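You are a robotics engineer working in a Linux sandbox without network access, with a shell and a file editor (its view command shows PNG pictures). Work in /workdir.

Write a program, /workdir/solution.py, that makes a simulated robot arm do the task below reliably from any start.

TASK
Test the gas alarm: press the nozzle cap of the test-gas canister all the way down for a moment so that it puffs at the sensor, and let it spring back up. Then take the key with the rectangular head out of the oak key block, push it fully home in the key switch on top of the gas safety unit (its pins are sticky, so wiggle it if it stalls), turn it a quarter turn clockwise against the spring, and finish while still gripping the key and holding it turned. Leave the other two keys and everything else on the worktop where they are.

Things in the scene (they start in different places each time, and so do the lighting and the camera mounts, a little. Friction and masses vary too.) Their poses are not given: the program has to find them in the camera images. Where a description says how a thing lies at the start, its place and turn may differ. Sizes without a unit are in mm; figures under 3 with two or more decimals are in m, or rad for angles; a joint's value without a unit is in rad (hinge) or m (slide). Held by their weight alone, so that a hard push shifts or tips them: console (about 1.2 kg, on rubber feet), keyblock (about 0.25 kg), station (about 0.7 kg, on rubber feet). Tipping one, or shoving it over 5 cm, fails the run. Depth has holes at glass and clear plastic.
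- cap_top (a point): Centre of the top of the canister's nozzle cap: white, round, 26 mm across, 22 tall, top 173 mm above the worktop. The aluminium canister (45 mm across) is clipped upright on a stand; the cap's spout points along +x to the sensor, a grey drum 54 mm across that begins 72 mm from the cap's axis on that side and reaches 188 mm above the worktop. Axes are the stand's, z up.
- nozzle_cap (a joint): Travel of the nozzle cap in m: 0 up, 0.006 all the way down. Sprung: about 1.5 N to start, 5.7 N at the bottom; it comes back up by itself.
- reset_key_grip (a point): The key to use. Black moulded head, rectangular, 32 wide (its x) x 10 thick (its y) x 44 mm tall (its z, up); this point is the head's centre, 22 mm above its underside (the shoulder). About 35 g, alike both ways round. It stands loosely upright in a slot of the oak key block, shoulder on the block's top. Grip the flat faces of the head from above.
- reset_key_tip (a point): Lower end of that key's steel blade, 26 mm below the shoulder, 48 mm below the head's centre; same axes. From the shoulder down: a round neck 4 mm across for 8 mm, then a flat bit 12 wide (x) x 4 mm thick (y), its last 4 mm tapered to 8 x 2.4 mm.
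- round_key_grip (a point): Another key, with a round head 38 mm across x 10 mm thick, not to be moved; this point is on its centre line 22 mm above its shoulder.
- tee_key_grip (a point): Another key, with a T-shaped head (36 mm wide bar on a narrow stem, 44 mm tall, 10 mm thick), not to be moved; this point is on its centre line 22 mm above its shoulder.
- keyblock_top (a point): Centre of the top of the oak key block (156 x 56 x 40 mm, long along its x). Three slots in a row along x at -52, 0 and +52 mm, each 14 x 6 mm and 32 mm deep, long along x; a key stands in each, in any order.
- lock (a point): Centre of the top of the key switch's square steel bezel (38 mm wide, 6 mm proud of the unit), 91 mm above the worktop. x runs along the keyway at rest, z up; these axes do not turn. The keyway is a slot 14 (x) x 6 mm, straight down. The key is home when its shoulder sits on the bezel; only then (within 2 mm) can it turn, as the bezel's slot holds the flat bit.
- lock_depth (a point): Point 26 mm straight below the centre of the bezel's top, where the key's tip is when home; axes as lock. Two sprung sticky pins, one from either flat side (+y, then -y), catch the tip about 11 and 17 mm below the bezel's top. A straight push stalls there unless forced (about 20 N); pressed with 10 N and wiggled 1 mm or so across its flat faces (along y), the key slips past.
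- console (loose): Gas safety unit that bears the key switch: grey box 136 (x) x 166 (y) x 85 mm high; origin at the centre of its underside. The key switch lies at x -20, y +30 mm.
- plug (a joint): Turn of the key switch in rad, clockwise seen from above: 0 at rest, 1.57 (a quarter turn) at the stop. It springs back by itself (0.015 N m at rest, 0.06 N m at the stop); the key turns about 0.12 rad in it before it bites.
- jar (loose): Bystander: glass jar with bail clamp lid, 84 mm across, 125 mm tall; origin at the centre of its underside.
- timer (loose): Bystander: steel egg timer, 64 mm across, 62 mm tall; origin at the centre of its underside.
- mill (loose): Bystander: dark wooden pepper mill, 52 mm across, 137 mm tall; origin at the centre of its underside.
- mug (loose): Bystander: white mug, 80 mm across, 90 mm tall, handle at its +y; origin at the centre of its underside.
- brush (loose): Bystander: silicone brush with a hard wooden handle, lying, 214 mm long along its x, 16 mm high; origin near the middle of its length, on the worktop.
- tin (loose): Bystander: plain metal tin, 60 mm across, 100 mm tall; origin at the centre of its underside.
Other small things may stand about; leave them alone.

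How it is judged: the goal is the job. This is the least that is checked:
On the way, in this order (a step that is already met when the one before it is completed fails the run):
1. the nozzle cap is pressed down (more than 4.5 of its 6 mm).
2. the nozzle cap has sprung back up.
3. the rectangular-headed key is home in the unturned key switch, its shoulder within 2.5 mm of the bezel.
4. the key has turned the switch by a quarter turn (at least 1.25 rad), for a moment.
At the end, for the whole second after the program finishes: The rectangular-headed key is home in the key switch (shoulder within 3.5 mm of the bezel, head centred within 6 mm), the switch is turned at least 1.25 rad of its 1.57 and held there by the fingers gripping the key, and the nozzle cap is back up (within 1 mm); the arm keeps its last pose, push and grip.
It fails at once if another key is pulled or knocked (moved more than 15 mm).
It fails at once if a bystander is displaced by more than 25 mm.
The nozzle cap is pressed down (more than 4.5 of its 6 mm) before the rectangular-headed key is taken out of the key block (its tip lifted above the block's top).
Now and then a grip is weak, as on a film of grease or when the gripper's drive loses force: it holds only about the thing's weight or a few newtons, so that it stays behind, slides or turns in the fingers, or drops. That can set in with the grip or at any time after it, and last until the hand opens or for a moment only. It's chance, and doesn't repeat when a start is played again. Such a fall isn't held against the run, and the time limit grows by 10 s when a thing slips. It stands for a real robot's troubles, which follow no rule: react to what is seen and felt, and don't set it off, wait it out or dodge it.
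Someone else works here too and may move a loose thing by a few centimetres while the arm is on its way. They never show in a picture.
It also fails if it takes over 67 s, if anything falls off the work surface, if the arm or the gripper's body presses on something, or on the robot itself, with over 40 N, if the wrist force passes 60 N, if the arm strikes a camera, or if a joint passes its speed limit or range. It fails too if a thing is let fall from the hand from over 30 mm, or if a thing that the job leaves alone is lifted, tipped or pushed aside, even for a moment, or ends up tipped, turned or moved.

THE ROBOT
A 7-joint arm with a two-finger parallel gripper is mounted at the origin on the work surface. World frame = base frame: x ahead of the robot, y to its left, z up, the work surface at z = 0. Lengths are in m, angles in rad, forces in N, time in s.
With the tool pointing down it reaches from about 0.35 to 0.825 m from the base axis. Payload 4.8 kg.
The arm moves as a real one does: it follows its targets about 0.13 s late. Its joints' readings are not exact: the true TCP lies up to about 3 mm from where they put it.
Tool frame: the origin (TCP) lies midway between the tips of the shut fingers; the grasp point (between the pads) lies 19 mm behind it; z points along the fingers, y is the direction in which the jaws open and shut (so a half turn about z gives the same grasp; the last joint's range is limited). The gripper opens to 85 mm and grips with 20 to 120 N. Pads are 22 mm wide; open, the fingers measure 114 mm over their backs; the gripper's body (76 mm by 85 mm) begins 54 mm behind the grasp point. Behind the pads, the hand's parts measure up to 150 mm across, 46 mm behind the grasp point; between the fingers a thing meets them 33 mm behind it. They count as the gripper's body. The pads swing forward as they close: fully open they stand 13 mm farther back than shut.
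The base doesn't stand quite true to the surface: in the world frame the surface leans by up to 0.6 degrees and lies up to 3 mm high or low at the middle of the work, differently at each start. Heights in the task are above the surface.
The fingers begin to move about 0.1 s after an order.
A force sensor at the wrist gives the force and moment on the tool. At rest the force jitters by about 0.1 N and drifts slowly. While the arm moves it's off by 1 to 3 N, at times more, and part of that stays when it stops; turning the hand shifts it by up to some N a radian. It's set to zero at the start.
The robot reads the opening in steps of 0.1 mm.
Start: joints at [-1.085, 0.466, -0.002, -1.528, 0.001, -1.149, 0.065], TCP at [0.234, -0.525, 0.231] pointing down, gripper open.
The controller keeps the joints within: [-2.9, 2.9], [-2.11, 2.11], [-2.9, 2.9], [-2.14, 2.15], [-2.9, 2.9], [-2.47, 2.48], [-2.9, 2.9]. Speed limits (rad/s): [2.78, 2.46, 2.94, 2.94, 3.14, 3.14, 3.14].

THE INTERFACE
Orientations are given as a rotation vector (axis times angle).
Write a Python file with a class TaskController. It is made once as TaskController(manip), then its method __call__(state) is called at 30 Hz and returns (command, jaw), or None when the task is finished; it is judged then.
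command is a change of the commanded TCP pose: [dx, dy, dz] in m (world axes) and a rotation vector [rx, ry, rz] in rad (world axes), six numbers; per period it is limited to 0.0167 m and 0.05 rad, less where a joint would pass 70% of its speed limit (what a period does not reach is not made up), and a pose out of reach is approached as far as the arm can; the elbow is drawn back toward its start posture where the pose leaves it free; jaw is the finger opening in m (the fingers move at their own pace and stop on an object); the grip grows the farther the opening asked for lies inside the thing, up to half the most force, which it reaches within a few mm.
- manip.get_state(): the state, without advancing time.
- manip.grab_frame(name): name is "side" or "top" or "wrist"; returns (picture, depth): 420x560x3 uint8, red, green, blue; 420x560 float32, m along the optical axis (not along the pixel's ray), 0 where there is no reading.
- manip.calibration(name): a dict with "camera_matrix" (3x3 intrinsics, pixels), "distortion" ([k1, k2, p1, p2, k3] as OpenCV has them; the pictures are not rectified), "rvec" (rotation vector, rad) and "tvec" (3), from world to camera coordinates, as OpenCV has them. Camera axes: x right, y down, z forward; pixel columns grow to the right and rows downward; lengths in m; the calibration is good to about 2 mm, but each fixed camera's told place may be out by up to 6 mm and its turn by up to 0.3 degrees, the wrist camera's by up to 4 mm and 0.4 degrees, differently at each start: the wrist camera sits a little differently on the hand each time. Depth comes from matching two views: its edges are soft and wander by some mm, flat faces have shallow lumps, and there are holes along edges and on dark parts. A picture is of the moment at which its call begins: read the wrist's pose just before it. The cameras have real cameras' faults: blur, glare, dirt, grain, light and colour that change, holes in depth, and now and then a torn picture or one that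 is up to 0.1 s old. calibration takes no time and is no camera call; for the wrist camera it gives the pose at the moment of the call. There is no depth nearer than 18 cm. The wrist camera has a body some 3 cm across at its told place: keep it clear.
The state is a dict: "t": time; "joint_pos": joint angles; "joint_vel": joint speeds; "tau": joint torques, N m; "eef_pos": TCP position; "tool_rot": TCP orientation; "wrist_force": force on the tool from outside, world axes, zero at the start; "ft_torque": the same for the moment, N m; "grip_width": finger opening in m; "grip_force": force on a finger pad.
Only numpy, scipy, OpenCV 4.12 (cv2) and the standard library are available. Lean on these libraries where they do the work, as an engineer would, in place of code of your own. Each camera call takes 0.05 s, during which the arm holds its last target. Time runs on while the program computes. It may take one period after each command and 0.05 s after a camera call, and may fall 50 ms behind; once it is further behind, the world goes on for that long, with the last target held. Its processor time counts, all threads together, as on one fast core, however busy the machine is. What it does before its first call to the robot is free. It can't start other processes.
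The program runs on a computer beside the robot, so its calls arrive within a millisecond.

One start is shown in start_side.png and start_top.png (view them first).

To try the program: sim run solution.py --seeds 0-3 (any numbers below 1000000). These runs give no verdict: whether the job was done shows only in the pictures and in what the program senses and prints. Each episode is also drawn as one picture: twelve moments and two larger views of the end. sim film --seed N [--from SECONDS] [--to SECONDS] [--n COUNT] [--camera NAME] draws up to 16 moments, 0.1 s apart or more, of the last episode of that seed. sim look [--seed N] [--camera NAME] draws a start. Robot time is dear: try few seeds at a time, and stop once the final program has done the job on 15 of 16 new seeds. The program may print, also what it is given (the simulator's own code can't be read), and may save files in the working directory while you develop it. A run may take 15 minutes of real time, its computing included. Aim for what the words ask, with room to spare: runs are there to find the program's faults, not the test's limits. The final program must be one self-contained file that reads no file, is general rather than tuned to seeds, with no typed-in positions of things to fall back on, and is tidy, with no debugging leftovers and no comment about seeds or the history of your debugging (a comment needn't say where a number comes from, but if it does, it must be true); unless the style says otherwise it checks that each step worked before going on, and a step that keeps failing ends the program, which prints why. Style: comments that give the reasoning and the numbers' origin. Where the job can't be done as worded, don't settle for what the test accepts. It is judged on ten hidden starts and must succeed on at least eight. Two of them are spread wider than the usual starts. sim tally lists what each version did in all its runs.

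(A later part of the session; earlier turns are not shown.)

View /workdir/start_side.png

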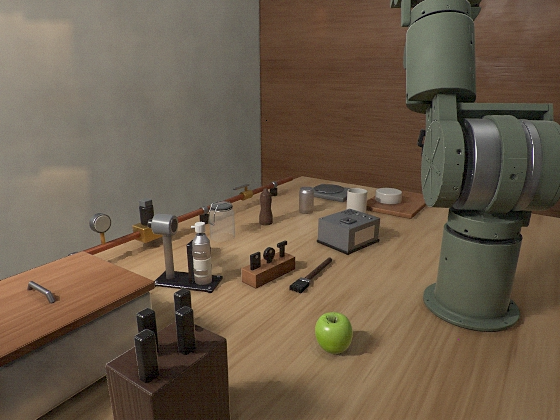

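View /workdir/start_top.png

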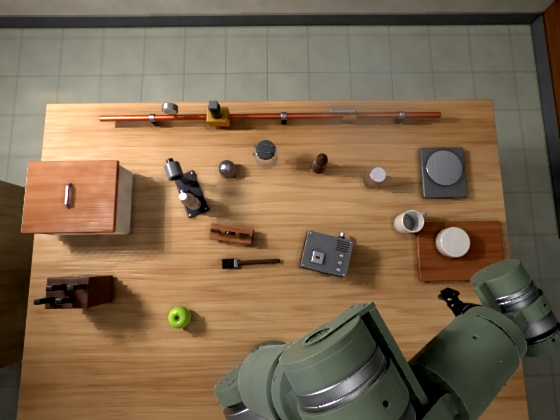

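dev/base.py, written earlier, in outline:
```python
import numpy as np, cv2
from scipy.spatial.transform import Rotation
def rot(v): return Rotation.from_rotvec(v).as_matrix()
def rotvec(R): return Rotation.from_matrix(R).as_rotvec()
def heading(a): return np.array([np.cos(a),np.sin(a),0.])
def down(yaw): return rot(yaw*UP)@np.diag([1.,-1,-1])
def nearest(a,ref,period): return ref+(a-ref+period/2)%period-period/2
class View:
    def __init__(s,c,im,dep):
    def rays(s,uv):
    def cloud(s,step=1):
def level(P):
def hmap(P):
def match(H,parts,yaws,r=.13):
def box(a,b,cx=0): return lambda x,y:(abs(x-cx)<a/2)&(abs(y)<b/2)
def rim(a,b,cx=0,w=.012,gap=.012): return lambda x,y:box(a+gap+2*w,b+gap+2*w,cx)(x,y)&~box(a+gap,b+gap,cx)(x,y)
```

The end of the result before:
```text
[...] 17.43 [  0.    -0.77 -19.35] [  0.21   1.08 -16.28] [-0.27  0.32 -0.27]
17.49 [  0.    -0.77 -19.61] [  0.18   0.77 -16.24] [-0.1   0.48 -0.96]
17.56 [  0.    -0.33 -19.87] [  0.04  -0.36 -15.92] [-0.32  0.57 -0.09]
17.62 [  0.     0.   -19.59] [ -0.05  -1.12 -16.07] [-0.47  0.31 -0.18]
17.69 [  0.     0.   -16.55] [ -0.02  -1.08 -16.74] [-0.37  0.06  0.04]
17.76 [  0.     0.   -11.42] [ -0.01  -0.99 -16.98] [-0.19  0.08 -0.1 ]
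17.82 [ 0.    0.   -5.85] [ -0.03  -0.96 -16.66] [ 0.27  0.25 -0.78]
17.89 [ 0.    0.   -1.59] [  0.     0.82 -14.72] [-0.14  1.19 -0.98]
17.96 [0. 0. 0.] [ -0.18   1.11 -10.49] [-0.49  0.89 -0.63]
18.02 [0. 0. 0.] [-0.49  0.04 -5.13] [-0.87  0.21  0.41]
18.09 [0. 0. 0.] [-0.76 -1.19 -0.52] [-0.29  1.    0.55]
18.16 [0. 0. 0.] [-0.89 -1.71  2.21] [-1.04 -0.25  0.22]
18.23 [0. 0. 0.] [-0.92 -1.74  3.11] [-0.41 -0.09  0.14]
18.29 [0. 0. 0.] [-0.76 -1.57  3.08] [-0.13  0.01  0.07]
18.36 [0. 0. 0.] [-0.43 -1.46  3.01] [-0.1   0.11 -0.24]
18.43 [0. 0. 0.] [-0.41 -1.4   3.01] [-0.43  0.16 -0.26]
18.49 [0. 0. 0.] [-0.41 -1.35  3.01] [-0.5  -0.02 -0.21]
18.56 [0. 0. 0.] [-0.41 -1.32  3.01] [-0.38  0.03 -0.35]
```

```bash
cd /workdir; cat > dev/t4.py <<'E'
import sys,pickle;sys.path.insert(0,'dev')
from base import *
from scipy.optimize import least_squares
np.set_printoptions(precision=2,suppress=True,linewidth=170)
S,L=pickle.load(open(f'data/r0.pkl','rb'))
L=L[1:]
def fk(q,d):
    R=np.eye(3);p=np.zeros(3)
    for i,a in enumerate(q):
        R=R@rot(a*(UP if i%2==0 else np.array([0,sg[i],0.])))
        if i%2==0:p=p+R[:,2]*d[i//2]
    return p,R
for sg in ([0,1,0,-1,0,1],[0,1,0,1,0,1],[0,1,0,-1,0,-1]):
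    r=least_squares(lambda d:np.concatenate([fk(st['joint_pos'],d)[0]-st['eef_pos'] for st,_ in L[::10]]),[.317,.45,.48,.25]);print(sg,r.x*1e3,r.cost)
    if r.cost<1e-4:break
d=r.x
for i,(st,p) in enumerate(L):
    if i%2 and (9.9<st['t']<11.8 or 13.4<st['t']<15):
        q=st['joint_pos'];p0,R0=fk(q,d)
        J=np.array([np.r_[(fk(q+e,d)[0]-p0),rotvec(fk(q+e,d)[1]@R0.T)]/1e-6 for e in np.eye(7)*1e-6]).T
        print('%.2f'%st['t'],(q-L[300][0]['joint_pos'])*1e3,st['tau'],st['wrist_force'][2].round(1))
print(J)
E
python3 dev/t4.py
```

```text
[0, 1, 0, -1, 0, 1] [ -30.57  683.55  502.31 -239.08] 0.02074080075559458
[0, 1, 0, 1, 0, 1] [-391.28 1021.45 -318.61  217.14] 0.0578085607658405
[0, 1, 0, -1, 0, -1] [-232.16  561.98  347.35 -103.19] 0.0367875768920553
9.93 [-4.59 -6.93  6.94 -1.78 -4.76 -4.39  3.61] [ 20.74 -54.69 -15.97  51.9    5.89  -5.    -0.73] -0.1
9.99 [-4.29 -6.59  6.94 -0.95 -4.76 -4.39  3.62] [ 21.58 -61.46 -18.45  48.94   6.34  -6.42  -0.78] -0.7
10.06 [-3.87 -6.22  6.84 -0.01 -4.75 -4.39  3.19] [ 21.51 -67.25 -21.8   43.71   7.58  -5.84  -0.71] -0.2
10.12 [-3.34 -6.15  5.89 -0.   -4.16 -4.39  2.58] [ 20.77 -61.39 -19.63  42.48   7.    -4.9   -0.71] -0.2
10.19 [-2.81 -5.98  4.65 -0.   -2.66 -4.39  2.09] [ 20.74 -57.35 -18.23  41.39   6.05  -3.52  -0.72] -0.2
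10.26 [-2.33 -5.48  3.66  0.   -2.28 -4.39  1.74] [ 20.98 -56.81 -18.03  40.09   6.46  -1.75  -0.66] 0.0
10.32 [-1.88 -4.62  2.95 -0.   -1.97 -4.39  1.4 ] [ 20.91 -58.52 -18.63  38.95   6.65   0.33  -0.7 ] -0.3
10.39 [-1.45 -3.52  2.33 -0.   -1.47 -4.39  1.07] [ 20.87 -61.22 -19.09  37.43   6.46   2.81  -0.71] -0.4
10.46 [-1.02 -2.36  1.7  -0.   -1.02 -4.39  0.75] [ 20.86 -63.54 -18.98  35.9    6.42   5.56  -0.81] -0.2
10.53 [-0.6  -1.29  1.02 -0.   -0.61 -3.37  0.45] [ 20.95 -64.82 -18.97  34.17   6.53   6.09  -0.7 ] -0.2
10.59 [-0.2  -0.39  0.33  0.   -0.2  -0.85  0.15] [ 21.   -64.86 -18.99  32.15   6.53   5.45  -0.73] -0.3
10.66 [ 0.2   0.36 -0.32 -0.    0.2   0.79 -0.14] [ 20.95 -64.14 -19.01  30.02   6.62   5.74  -0.78] -0.4
10.72 [ 0.59  1.   -0.96 -0.    0.6   2.29 -0.43] [ 21.03 -63.07 -19.09  27.92   6.46   5.7   -0.68] -0.6
10.79 [ 0.97  1.61 -1.57 -0.    0.99  3.67 -0.71] [ 20.88 -62.22 -19.04  25.43   6.5    5.73  -0.74] -0.4
10.86 [ 1.34  2.25 -2.18  0.    1.36  4.93 -0.98] [ 21.   -61.76 -19.03  22.98   6.45   5.8   -0.72] -0.2
10.93 [ 1.7   2.96 -2.76  0.    1.73  6.12 -1.24] [ 20.89 -61.75 -19.08  20.21   6.46   5.76  -0.67] 0.0
10.99 [ 2.06  3.73 -3.34  0.01  2.09  7.25 -1.5 ] [ 20.88 -62.09 -19.09  17.22   6.5    5.74  -0.8 ] -0.2
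11.06 [ 2.41  4.53 -3.9   0.01  2.44  8.33 -1.75] [ 20.88 -62.51 -19.06  14.14   6.39   5.67  -0.75] 0.0
11.12 [ 2.74  5.35 -4.45  0.    2.78  9.38 -1.99] [ 20.95 -62.97 -19.12  10.85   6.47   5.72  -0.67] -0.5
11.19 [ 3.07  6.16 -4.98  0.01  3.11 10.41 -2.23] [ 20.94 -63.17 -19.07   7.38   6.54   5.79  -0.73] -0.3
11.26 [ 3.39  6.94 -5.51  0.01  3.44 11.41 -2.46] [ 20.86 -63.37 -19.02   3.62   6.52   5.78  -0.78] -0.3
11.32 [ 3.71  7.69 -6.02  0.    3.75 12.41 -2.69] [ 20.89 -63.24 -19.15  -0.19   6.5    5.75  -0.69] -0.5
11.39 [ 4.02  8.4  -6.52 -0.15  4.06 13.42 -2.9 ] [ 20.93 -63.04 -19.14  -1.61   6.58   5.66  -0.69] -0.1
11.46 [ 4.31  9.12 -7.01 -1.36  4.36 14.38 -3.12] [ 20.9  -62.73 -19.17   1.63   6.51   5.75  -0.74] -0.3
11.53 [ 4.61  9.86 -7.49 -2.69  4.66 15.32 -3.33] [ 20.76 -62.85 -19.03   3.62   6.48   5.76  -0.68] -0.3
11.59 [ 4.9  10.61 -7.96 -3.48  4.95 16.3  -3.54] [ 20.86 -63.02 -19.27   3.59   6.48   5.78  -0.68] -0.3
11.66 [ 5.18 11.37 -8.42 -3.8   5.22 17.27 -3.73] [ 20.89 -63.26 -19.12   2.89   6.55   5.73  -0.75] -0.2
11.72 [ 5.46 12.12 -8.86 -3.94  5.49 18.24 -3.92] [ 20.81 -63.33 -19.14   2.29   6.48   5.71  -0.6 ] -0.2
11.79 [ 5.72 12.87 -9.3  -4.12  5.75 19.21 -4.11] [ 21.02 -63.22 -19.24   2.13   6.63   5.72  -0.77] -0.3
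13.46 [ 10.82  31.06 -17.64  -9.59  10.49  43.04  -7.48] [ 20.88 -64.04 -19.51   1.97   6.6    5.71  -0.62] -0.1
13.53 [ 10.98  31.78 -17.9   -9.81  10.61  43.99  -7.57] [ 20.91 -64.16 -19.6    1.97   6.51   5.71  -0.73] -0.5
13.59 [ 11.13  32.49 -18.14 -10.01  10.73  44.94  -7.66] [ 20.88 -64.03 -19.49   1.89   6.56   5.65  -0.71] 3.4
13.66 [ 11.34  32.85 -18.46  -9.89  10.73  45.21  -7.75] [ 19.78 -58.96 -18.84   0.93   6.74   6.74  -0.75] 23.9
13.72 [ 11.6   32.87 -18.73  -9.91  10.73  45.34  -7.84] [ 18.77 -58.7  -18.76   1.29   7.09   6.87  -0.69] 23.4
13.79 [ 11.8   32.88 -18.92  -9.91  10.73  45.36  -7.96] [ 19.04 -62.24 -18.9    2.02   7.33   6.43  -0.82] 22.3
13.86 [ 11.93  32.88 -19.05  -9.91  10.73  45.37  -8.08] [ 19.26 -65.74 -19.12   2.87   7.71   5.73  -0.77] 21.4
13.93 [ 12.02  32.89 -19.15  -9.91  10.74  45.37  -8.2 ] [ 19.12 -68.9  -19.37   3.83   7.84   4.97  -0.79] 20.6
13.99 [ 12.12  32.89 -19.25  -9.91  10.74  45.39  -8.31] [ 19.21 -71.57 -19.54   4.7    8.08   4.18  -0.7 ] 20.1
14.06 [ 12.22  32.89 -19.35  -9.91  10.74  45.39  -8.42] [ 19.1  -74.15 -19.7    5.66   8.35   3.27  -0.69] 19.4
14.12 [ 12.24  32.89 -19.61  -9.89  11.41  45.42  -8.54] [ 19.95 -76.6  -18.24   6.64   7.14   2.68  -0.75] 19.6
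14.19 [ 12.26  32.89 -19.87  -9.87  11.83  45.45  -8.66] [ 20.56 -79.04 -18.68   7.32   6.96   1.99  -0.72] 18.9
14.26 [ 12.26  32.88 -19.92  -9.87  11.95  45.46  -8.76] [ 21.   -81.41 -19.07   8.05   7.05   1.21  -0.68] 18.9
14.32 [ 12.26  32.89 -19.97  -9.86  12.06  45.46  -8.87] [ 21.46 -83.72 -19.41   8.87   7.06   0.53  -0.73] 18.9
14.39 [ 12.27  32.89 -20.06  -9.85  12.24  45.47  -8.97] [ 21.89 -85.92 -19.54   9.62   6.97  -0.09  -0.68] 18.8
14.46 [ 12.27  32.89 -20.14  -9.85  12.41  45.48  -9.06] [ 22.25 -88.22 -19.67  10.48   6.96  -0.79  -0.77] 18.7
14.53 [ 12.27  32.89 -20.22  -9.85  12.56  45.49  -9.16] [ 22.75 -90.43 -19.85  11.24   6.94  -1.43  -0.63] 18.4
14.59 [ 12.27  32.88 -20.3   -9.84  12.71  45.5   -9.25] [ 23.12 -92.61 -19.91  11.9    6.85  -2.07  -0.74] 18.4
14.66 [ 12.27  32.89 -20.37  -9.84  12.85  45.5   -9.34] [ 23.53 -94.73 -20.11  12.67   6.89  -2.64  -0.7 ] 18.3
14.72 [ 12.27  32.89 -20.44  -9.83  12.99  45.51  -9.43] [ 23.77 -96.95 -20.32  13.31   6.78  -3.35  -0.79] 18.2
14.79 [ 12.29  32.89 -20.52  -9.83  13.13  45.52  -9.52] [ 22.54 -99.14 -20.41  14.08   6.82  -3.86  -0.73] 18.1
14.86 [ 12.6   32.9  -20.76  -9.83  13.11  45.53  -9.59] [  20.01 -101.17  -19.06   14.77    7.03   -4.6    -0.73] 16.6
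14.93 [ 12.85  32.9  -21.02  -9.83  13.12  45.55  -9.67] [  19.91 -103.04  -18.77   15.23    7.26   -5.07   -0.67] 14.8
14.99 [ 12.97  32.91 -21.13  -9.83  13.11  45.55  -9.75] [  20.34 -104.43  -18.97   15.86    7.42   -5.71   -0.75] 14.1
[[ 0.22  0.29  0.08  0.09 -0.02 -0.1   0.  ]
 [ 0.64 -0.11  0.26 -0.04 -0.08  0.03  0.  ]
 [ 0.   -0.67  0.02  0.29 -0.   -0.    0.  ]
 [-0.    0.36  0.65 -0.32  0.79 -0.29  0.  ]
 [ 0.    0.93 -0.25 -0.95 -0.24 -0.96  0.  ]
 [ 1.    0.    0.72 -0.05 -0.57 -0.   -1.  ]]
```

```bash
cd /workdir; cat > dev/t4.py <<'E'
import sys,pickle;sys.path.insert(0,'dev')
from base import *
import itertools
np.set_printoptions(precision=4,suppress=True,linewidth=170)
L=sum([pickle.load(open(f'data/q{k}.pkl','rb'))[1][1::5] for k in range(3)],[])
best=None
for s3,s5 in itertools.product((1,-1),repeat=2):
    ax=np.array([UP,[0,1,0],s3*UP,[0,-1,0],s5*UP,[0,-1,0],UP],float)
    A=[];b=[]
    for st,_ in L:
        R=np.eye(3);row=[R[:,2:]]
        for i,(a,q) in enumerate(zip(ax,st['joint_pos'])):
            R=R@rot(a*q);row.append(R[:,[0,1]] if i==0 else R[:,:2] if i%2==0 and i<6 else R[:,[0,2]] if i%2 else R[:,:2])
        A.append(np.hstack(row));b.append(st['eef_pos'])
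    A=np.vstack(A);b=np.hstack(b);x=np.linalg.lstsq(A,b,rcond=1e-9)[0];print(s3,s5,x,np.std(A@x-b))
E
python3 dev/t4.py
cat > dev/per.py <<'E'
import numpy as np, cv2, itertools
from scipy.spatial.transform import Rotation
from scipy.optimize import minimize
from scipy.ndimage import map_coordinates
from base import rot,rotvec,heading,down,nearest,UP
W,H=560,420
class View:
    _rays={}
    def __init__(s,c,im,dep,shift=0):
        s.K=c['camera_matrix'];s.dist=c['distortion'];s.R=rot(c['rvec']).T;s.p=-s.R@c['tvec']+shift;s.im=im;s.dep=dep
        k=s.K.tobytes()
        if k not in s._rays:
            uv=np.mgrid[:H,:W][::-1].reshape(2,-1).T.astype(np.float32)
            n=cv2.undistortPoints(uv[:,None],s.K,s.dist)[:,0];s._rays[k]=np.c_[n,np.ones(len(n))].reshape(H,W,3).astype(np.float32)
        s.P=(s.p+cv2.transform(s._rays[k],s.R)*dep[...,None]).astype(np.float32)
        P=s.P[::5,::5][dep[::5,::5]>0];c=np.zeros(3);A=np.c_[P[:,:2],np.ones(len(P))]
        for tol in (.015,.008,.004):
            m=abs(P[:,2]-A@c)<tol;c=np.linalg.lstsq(A[m],P[m,2],rcond=None)[0]
        s.c=c;s.h=np.where(dep>0,s.P@np.float32([-c[0],-c[1],1])-np.float32(c[2]),np.nan)
    def at(s,xy,h):
        xy=np.asarray(xy);return np.concatenate([xy,(xy@s.c[:2]+s.c[2]+h)[...,None]],-1)
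    def project(s,P):
        q=(P-s.p)@s.R;x=q[...,0]/q[...,2];y=q[...,1]/q[...,2];k1,k2,p1,p2,k3=s.dist;r=x*x+y*y;f=1+r*(k1+r*(k2+r*k3))
        f=np.where(r<1.5,f,1)
        return np.stack([s.K[0,0]*(x*f+2*p1*x*y+p2*(r+2*x*x))+s.K[0,2],s.K[1,1]*(y*f+p1*(r+2*y*y)+2*p2*x*y)+s.K[1,2]],-1).astype(np.float32)
    def sample(s,img,P): return cv2.remap(img,s.project(P),None,cv2.INTER_LINEAR)
    def face(s,h,tol): return (abs(s.h-h)<tol).astype(np.float32)-(s.h<h-tol)
def fit_rect(v,img,h,size,xy,reach,yaws,cell,band):
    n=int((reach+np.hypot(*size)/2+band)/cell)+1
    g=np.moveaxis(np.mgrid[-n:n+1,-n:n+1][::-1],0,-1)*cell
    L=v.sample(img,v.at(xy+g,h))
    m=int(reach/cell);best=[]
    def prof(w,ww): 
        k=int(ww/2/cell)+1;return np.clip(w/2/cell+.5-abs(np.arange(-k,k+1)),0,1).astype(np.float32)
    inner=[prof(w,w) for w in size];outer=[prof(w+2*band,w+2*band) for w in size]
    ai=size[0]*size[1]/cell**2;ao=(size[0]+2*band)*(size[1]+2*band)/cell**2-ai
    for a in yaws:
        Q=cv2.warpAffine(L,cv2.getRotationMatrix2D((n,n),np.degrees(a),1),L.shape)
        I=cv2.sepFilter2D(Q,-1,*inner);O=cv2.sepFilter2D(Q,-1,*outer)-I
        S=((I/ai-O/ao)/2)[n-m:n+m+1,n-m:n+m+1]
        j,i=np.unravel_index(S.argmax(),S.shape)
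        d=(np.array([peak(S[j],i),peak(S[:,i],j)])-m)*cell
        best.append((S[j,i],xy+rot(a*UP)[:2,:2]@d))
    sc=np.array([b[0] for b in best]);k=sc.argmax()
    return best[k][1],np.interp(peak(sc,k),range(len(yaws)),yaws),sc[k]
def peak(y,i):
    if 0<i<len(y)-1: return i+.5*(y[i-1]-y[i+1])/min(y[i-1]-2*y[i]+y[i+1],-1e-9)
    return i
def calib(frames,verbose=False):
    data=[]
    for v,st in frames:
        Rt=rot(st['tool_rot']);w=st['grip_width']/2
        pts=[];
        for sg in (-1,1):
            tip=np.linspace([6,0,-13],[-7,0,-13],14);back=np.linspace([-11,0,-18],[-11,0,-34],14)
            pts.append(np.vstack([tip,back])*1e-3+[0,sg*w,0])
        P=st['eef_pos']+np.array(pts)@Rt.T
        g=np.sqrt(cv2.GaussianBlur(v.im.astype(np.float32).mean(2),(0,0),.8)+10)
        gx=cv2.Sobel(g,-1,1,0)/8
        data.append((v,P,Rt,gx))
    def score(d):
        t=0
        for v,P,Rt,gx in data:
            Q=P[None]-(d@Rt.T)[:,None,None]
            e=v.sample(gx,Q.reshape(len(d),-1,3)).reshape(len(d),2,-1)*np.array([1,-1])[:,None]
            t=t+e.mean((1,2))
        return t/len(data)
    d=np.zeros(3)
    for st,n in ((.0006,9),(.0001,6)):
        G=d+np.mgrid[-n:n+1,-n:n+1,-n:n+1].reshape(3,-1).T*st;s=score(G);d=G[s.argmax()]
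    return d,s.max()
E
cat > dev/t5.py <<'E'
import sys,pickle,time;sys.path.insert(0,'dev')
from per import *
np.set_printoptions(precision=1,suppress=True,linewidth=170)
for k in range(6):
    d=pickle.load(open(f'data/p{k}.pkl','rb'));v=View(*d['wrist']);t=time.time();c,s=calib([(v,d['st'])]);print(k,c*1e3,s,time.time()-t)
for k in range(3):
  S,L=pickle.load(open(f'data/q{k}.pkl','rb'));con,blk,cap=S['coarse']
  for n in ['start','con0','con1','con2','con3','blk0','blk1','blk2','cap0','cap1']:
    if n[:3]!='cap':
        c,s=calib([(View(*S[n][:3]),S[n][3])])
        if n=='start': d=c
    v=View(*S[n][:3],rot(S[n][3]['tool_rot'])@d);t=time.time();o=''
    def two(h,size,xy,yaw,tol=.004):
        f=v.face(h,tol);xy,yaw,sc=fit_rect(v,f,h,size,xy,.05,yaw+np.radians(np.arange(-21,22,3)),.002,.01)
        return fit_rect(v,f,h,size,xy,.004,yaw+np.radians(np.arange(-2,2.1,.5)),.001,.006)
    if n[:3]=='con':
        f=v.face(.088,.007);xy,yaw,sc=fit_rect(v,f,.085,(.136,.166),con[1],.05,con[2]+np.radians(np.arange(-21,22,3)),.002,.01)
        xy,yaw,sc=fit_rect(v,f,.085,(.136,.166),xy,.004,yaw+np.radians(np.arange(-2,2.1,.5)),.001,.006)
        yaw=nearest(yaw,0,np.pi);lk=xy+rot(yaw*UP)[:2,:2]@[-.02,.03]
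        b,_,s2=fit_rect(v,v.face(.091,.003),.091,(.038,.038),lk,.005,[yaw],.0005,.004)
        g=-np.log(v.im.mean(2,dtype=np.float32)+20)
        kw,_,s3=fit_rect(v,g,.0905,(.007,.015),lk,.005,[yaw],.00025,.003)
        o=f'{lk*1e3} {np.degrees(yaw):.1f} {sc:.2f} bez {(b-lk)*1e3} {s2:.2f} kw {(kw-lk)*1e3} {s3:.2f} z {v.at(lk,.091)[2]*1e3:.1f}'
    if n[:3]=='blk':
        xy,yaw,sc=two(.04,(.156,.056),blk[1],blk[2]);o=f'{xy*1e3} {np.degrees(yaw):.1f} {sc:.2f} z {v.at(xy,.04)[2]*1e3:.1f}'
        for i in (-1,0,1):
            q=xy+i*.052*heading(yaw)[:2];b,a,s2=fit_rect(v,v.face(.084,.003),.084,(.032,.01),q,.005,yaw+np.radians(np.arange(-12,13,3)),.0005,.003);o+=f' | {rot(-yaw*UP)[:2,:2]@(b-q)*1e3} {np.degrees(a-yaw):.0f} {s2:.2f}'
    if n[:3]=='cap':
        xy,_,sc=fit_rect(v,v.face(.173,.004),.173,(.023,.023),cap[1],.05,[0],.001,.008);o=f'{xy*1e3} {sc:.2f}'
    print(k,n,c*1e3,'%.2f'%s,o,'%.2fs'%(time.time()-t))
E
python3 dev/t5.py
```

```text
1 1 [ 0.3471  0.      0.1096  0.      0.4634 -0.     -0.0833  0.      0.4012  0.     -0.0638 -0.      0.3656  0.     -0.    ] 5.480208313661569e-16
1 -1 [ 0.2903  0.0123  0.1109  0.0246  0.4696 -0.0283 -0.2429  0.4511  0.3867 -0.466   0.0934  0.0057  0.3362 -0.001   0.0005] 0.0033591685295566126
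-1 1 [ 0.1692 -0.0401 -0.1936  1.0174  0.4847 -1.0251  0.2335 -0.128   0.3869  0.0951 -0.0787 -0.0252  0.2431 -0.0068 -0.0014] 0.007056098322736459
-1 -1 [ 0.2241 -0.0518 -0.1909  0.9964  0.4813 -1.0082  0.0695  0.3664  0.3923 -0.3879  0.0832 -0.0429  0.2837 -0.0063 -0.0015] 0.005981545826575147
0 [ 1.7 -0.8  2.9] 2.609182121498244 0.08895087242126465
1 [ 2.3 -0.1  1. ] 2.0590612569025586 0.06602907180786133
2 [1.  3.  2.5] 2.2373415487153188 0.06299257278442383
3 [-0.7  0.4  3.3] 2.3957120222704753 0.07123756408691406
4 [-3.3 -0.4 -0.1] 2.3079267059053694 0.0664970874786377
5 [-1.2  0.4 -1.5] 2.464407763310841 0.06890392303466797
0 start [ 2.3 -0.1  1. ] 2.06  0.00s
0 con0 [ 2.3 -0.1  0.9] 2.19 [ 407.5 -338.6] -15.9 0.81 bez [-0.9 -3.4] 0.86 kw [-1.  -3.1] 0.36 z 88.2 0.11s
0 con1 [ 2.4 -0.1  0.7] 1.80 [ 403.7 -341.2] -17.1 0.69 bez [ 3.1 -0.9] 0.82 kw [ 3.2 -0.9] 0.44 z 88.1 0.11s
0 con2 [ 2.8  0.3 -0.5] 1.56 [ 423.5 -346.6] -21.3 0.54 bez [ 0.2 -3.5] 0.78 kw [ 0.1 -3.5] 0.42 z 87.9 0.11s
0 con3 [ 2.4 -0.1  0.8] 1.66 [ 427.5 -334.6] -27.3 0.43 bez [ 0.6 -5.9] 0.39 kw [-0.7  4.5] 0.03 z 88.1 0.11s
0 blk0 [ 2.4 -0.1  0.8] 2.15 [643.1  44.6] 58.4 0.60 z 40.0 | [ 0.6 -0.7] 1 0.58 | [-0.2 -0.4] 0 0.64 | [1.8 0.4] 12 0.37 0.08s
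0 blk1 [ 2.4 -0.1  0.9] 2.11 [642.7  46.8] 58.7 0.68 z 40.6 | [1.1 0.1] 0 0.70 | [0.  0.5] 1 0.71 | [3.9 0.3] 4 0.47 0.06s
0 blk2 [ 2.3 -0.1  0.9] 2.05 [643.7  45.1] 58.3 0.50 z 40.0 | [ 3.1 -0.1] -2 0.50 | [0.1 0.1] 1 0.65 | [ 4.1 -0.8] 4 0.22 0.05s
0 cap0 [ 2.3 -0.1  0.9] 2.05 [402.6 216.1] 0.70 0.00s
0 cap1 [ 2.3 -0.1  0.9] 2.05 [403.3 217.3] 0.62 0.00s
1 start [ 1.7 -0.8  2.9] 2.62  0.00s
1 con0 [ 1.6 -0.9  2.9] 2.33 [ 430.  -246.5] -18.6 0.80 bez [ 0.4 -1.3] 0.83 kw [ 0.7 -0.8] 0.36 z 90.7 0.11s
1 con1 [ 1.8 -0.8  2.7] 2.40 [ 428.3 -248.5] -20.7 0.67 bez [ 1.  -0.8] 0.72 kw [ 1.3 -0.4] 0.46 z 90.7 0.11s
1 con2 [ 2.  -0.6  2. ] 2.15 [ 428.6 -248.4] -19.4 0.58 bez [ 1.4 -0.1] 0.79 kw [ 2.2 -0.2] 0.42 z 90.8 0.10s
1 con3 [ 1.8 -0.8  2.7] 2.36 [ 433.4 -237.3] -26.8 0.45 bez [-0.2 -5.5] 0.40 kw [-0.3 -5.3] 0.17 z 91.0 0.11s
1 blk0 [ 1.8 -0.8  2.7] 2.02 [491.9  53.9] 83.8 0.59 z 41.4 | [-0.5 -0.8] -1 0.57 | [-0.7 -0.6] -12 0.42 | [-0.3 -0.4] 0 0.66 0.08s
1 blk1 [ 1.7 -0.9  2.8] 2.15 [491.5  55.5] 83.9 0.70 z 40.9 | [ 0.8 -0. ] 1 0.71 | [-1.2 -0. ] 0 0.55 | [-0.8 -0.1] -1 0.80 0.08s
1 blk2 [ 1.7 -0.9  2.7] 1.61 [493.   54.6] 83.6 0.47 z 41.9 | [ 2.8 -0.1] -2 0.42 | [-4.4 -0.1] 1 0.39 | [-0.5 -0.1] 1 0.36 0.07s
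1 cap0 [ 1.7 -0.9  2.7] 1.61 [504.3 243.2] 0.40 0.00s
1 cap1 [ 1.7 -0.9  2.7] 1.61 [560.6 252. ] 0.20 0.00s
2 start [1.  3.  2.5] 2.24  0.00s
2 con0 [1.  3.1 2.3] 2.47 [ 441.6 -321.5] 18.9 0.81 bez [-0.3 -1.3] 0.80 kw [-0.  -1.2] 0.57 z 90.1 0.10s
2 con1 [0.9 3.1 2.3] 2.20 [ 439.5 -324.7] 16.6 0.66 bez [2.3 0.3] 0.80 kw [2.9 0.4] 0.58 z 90.2 0.11s
2 con2 [1.1 3.1 2.4] 2.08 [ 441.5 -321.2] 15.2 0.53 bez [ 0.9 -2.3] 0.76 kw [ 1.6 -2.2] 0.53 z 90.3 0.11s
2 con3 [1.  3.1 2.4] 1.95 [ 436.6 -308.1] 6.8 0.43 bez [ 4.  -4.6] 0.35 kw [-5.5  4. ] 0.05 z 90.5 0.11s
2 blk0 [0.9 3.  2.3] 2.46 [637.4 140.5] 93.3 0.56 z 37.4 | [ 0.5 -0.9] -2 0.64 | [-0.2 -0.8] -0 0.57 | [-3.   0.4] -12 0.43 0.07s
2 blk1 [0.9 3.  2.3] 2.27 [636.3 141.8] 93.4 0.66 z 36.9 | [ 1.  -0.1] -2 0.73 | [ 0.8 -0.2] -0 0.68 | [ 3.4 -0.4] -3 0.50 0.08s
2 blk2 [0.9 3.  2.3] 2.39 [635.3 142.9] 89.3 0.45 z 37.7 | [ 0.5 -5.1] -5 0.14 | [-3.4 -3.4] 4 0.56 | [-2.1 -0.1] -7 0.22 0.08s
2 cap0 [0.9 3.  2.3] 2.39 [547.5 432.4] 0.71 0.00s
2 cap1 [0.9 3.  2.3] 2.39 [550.  434.2] 0.33 0.00s
```

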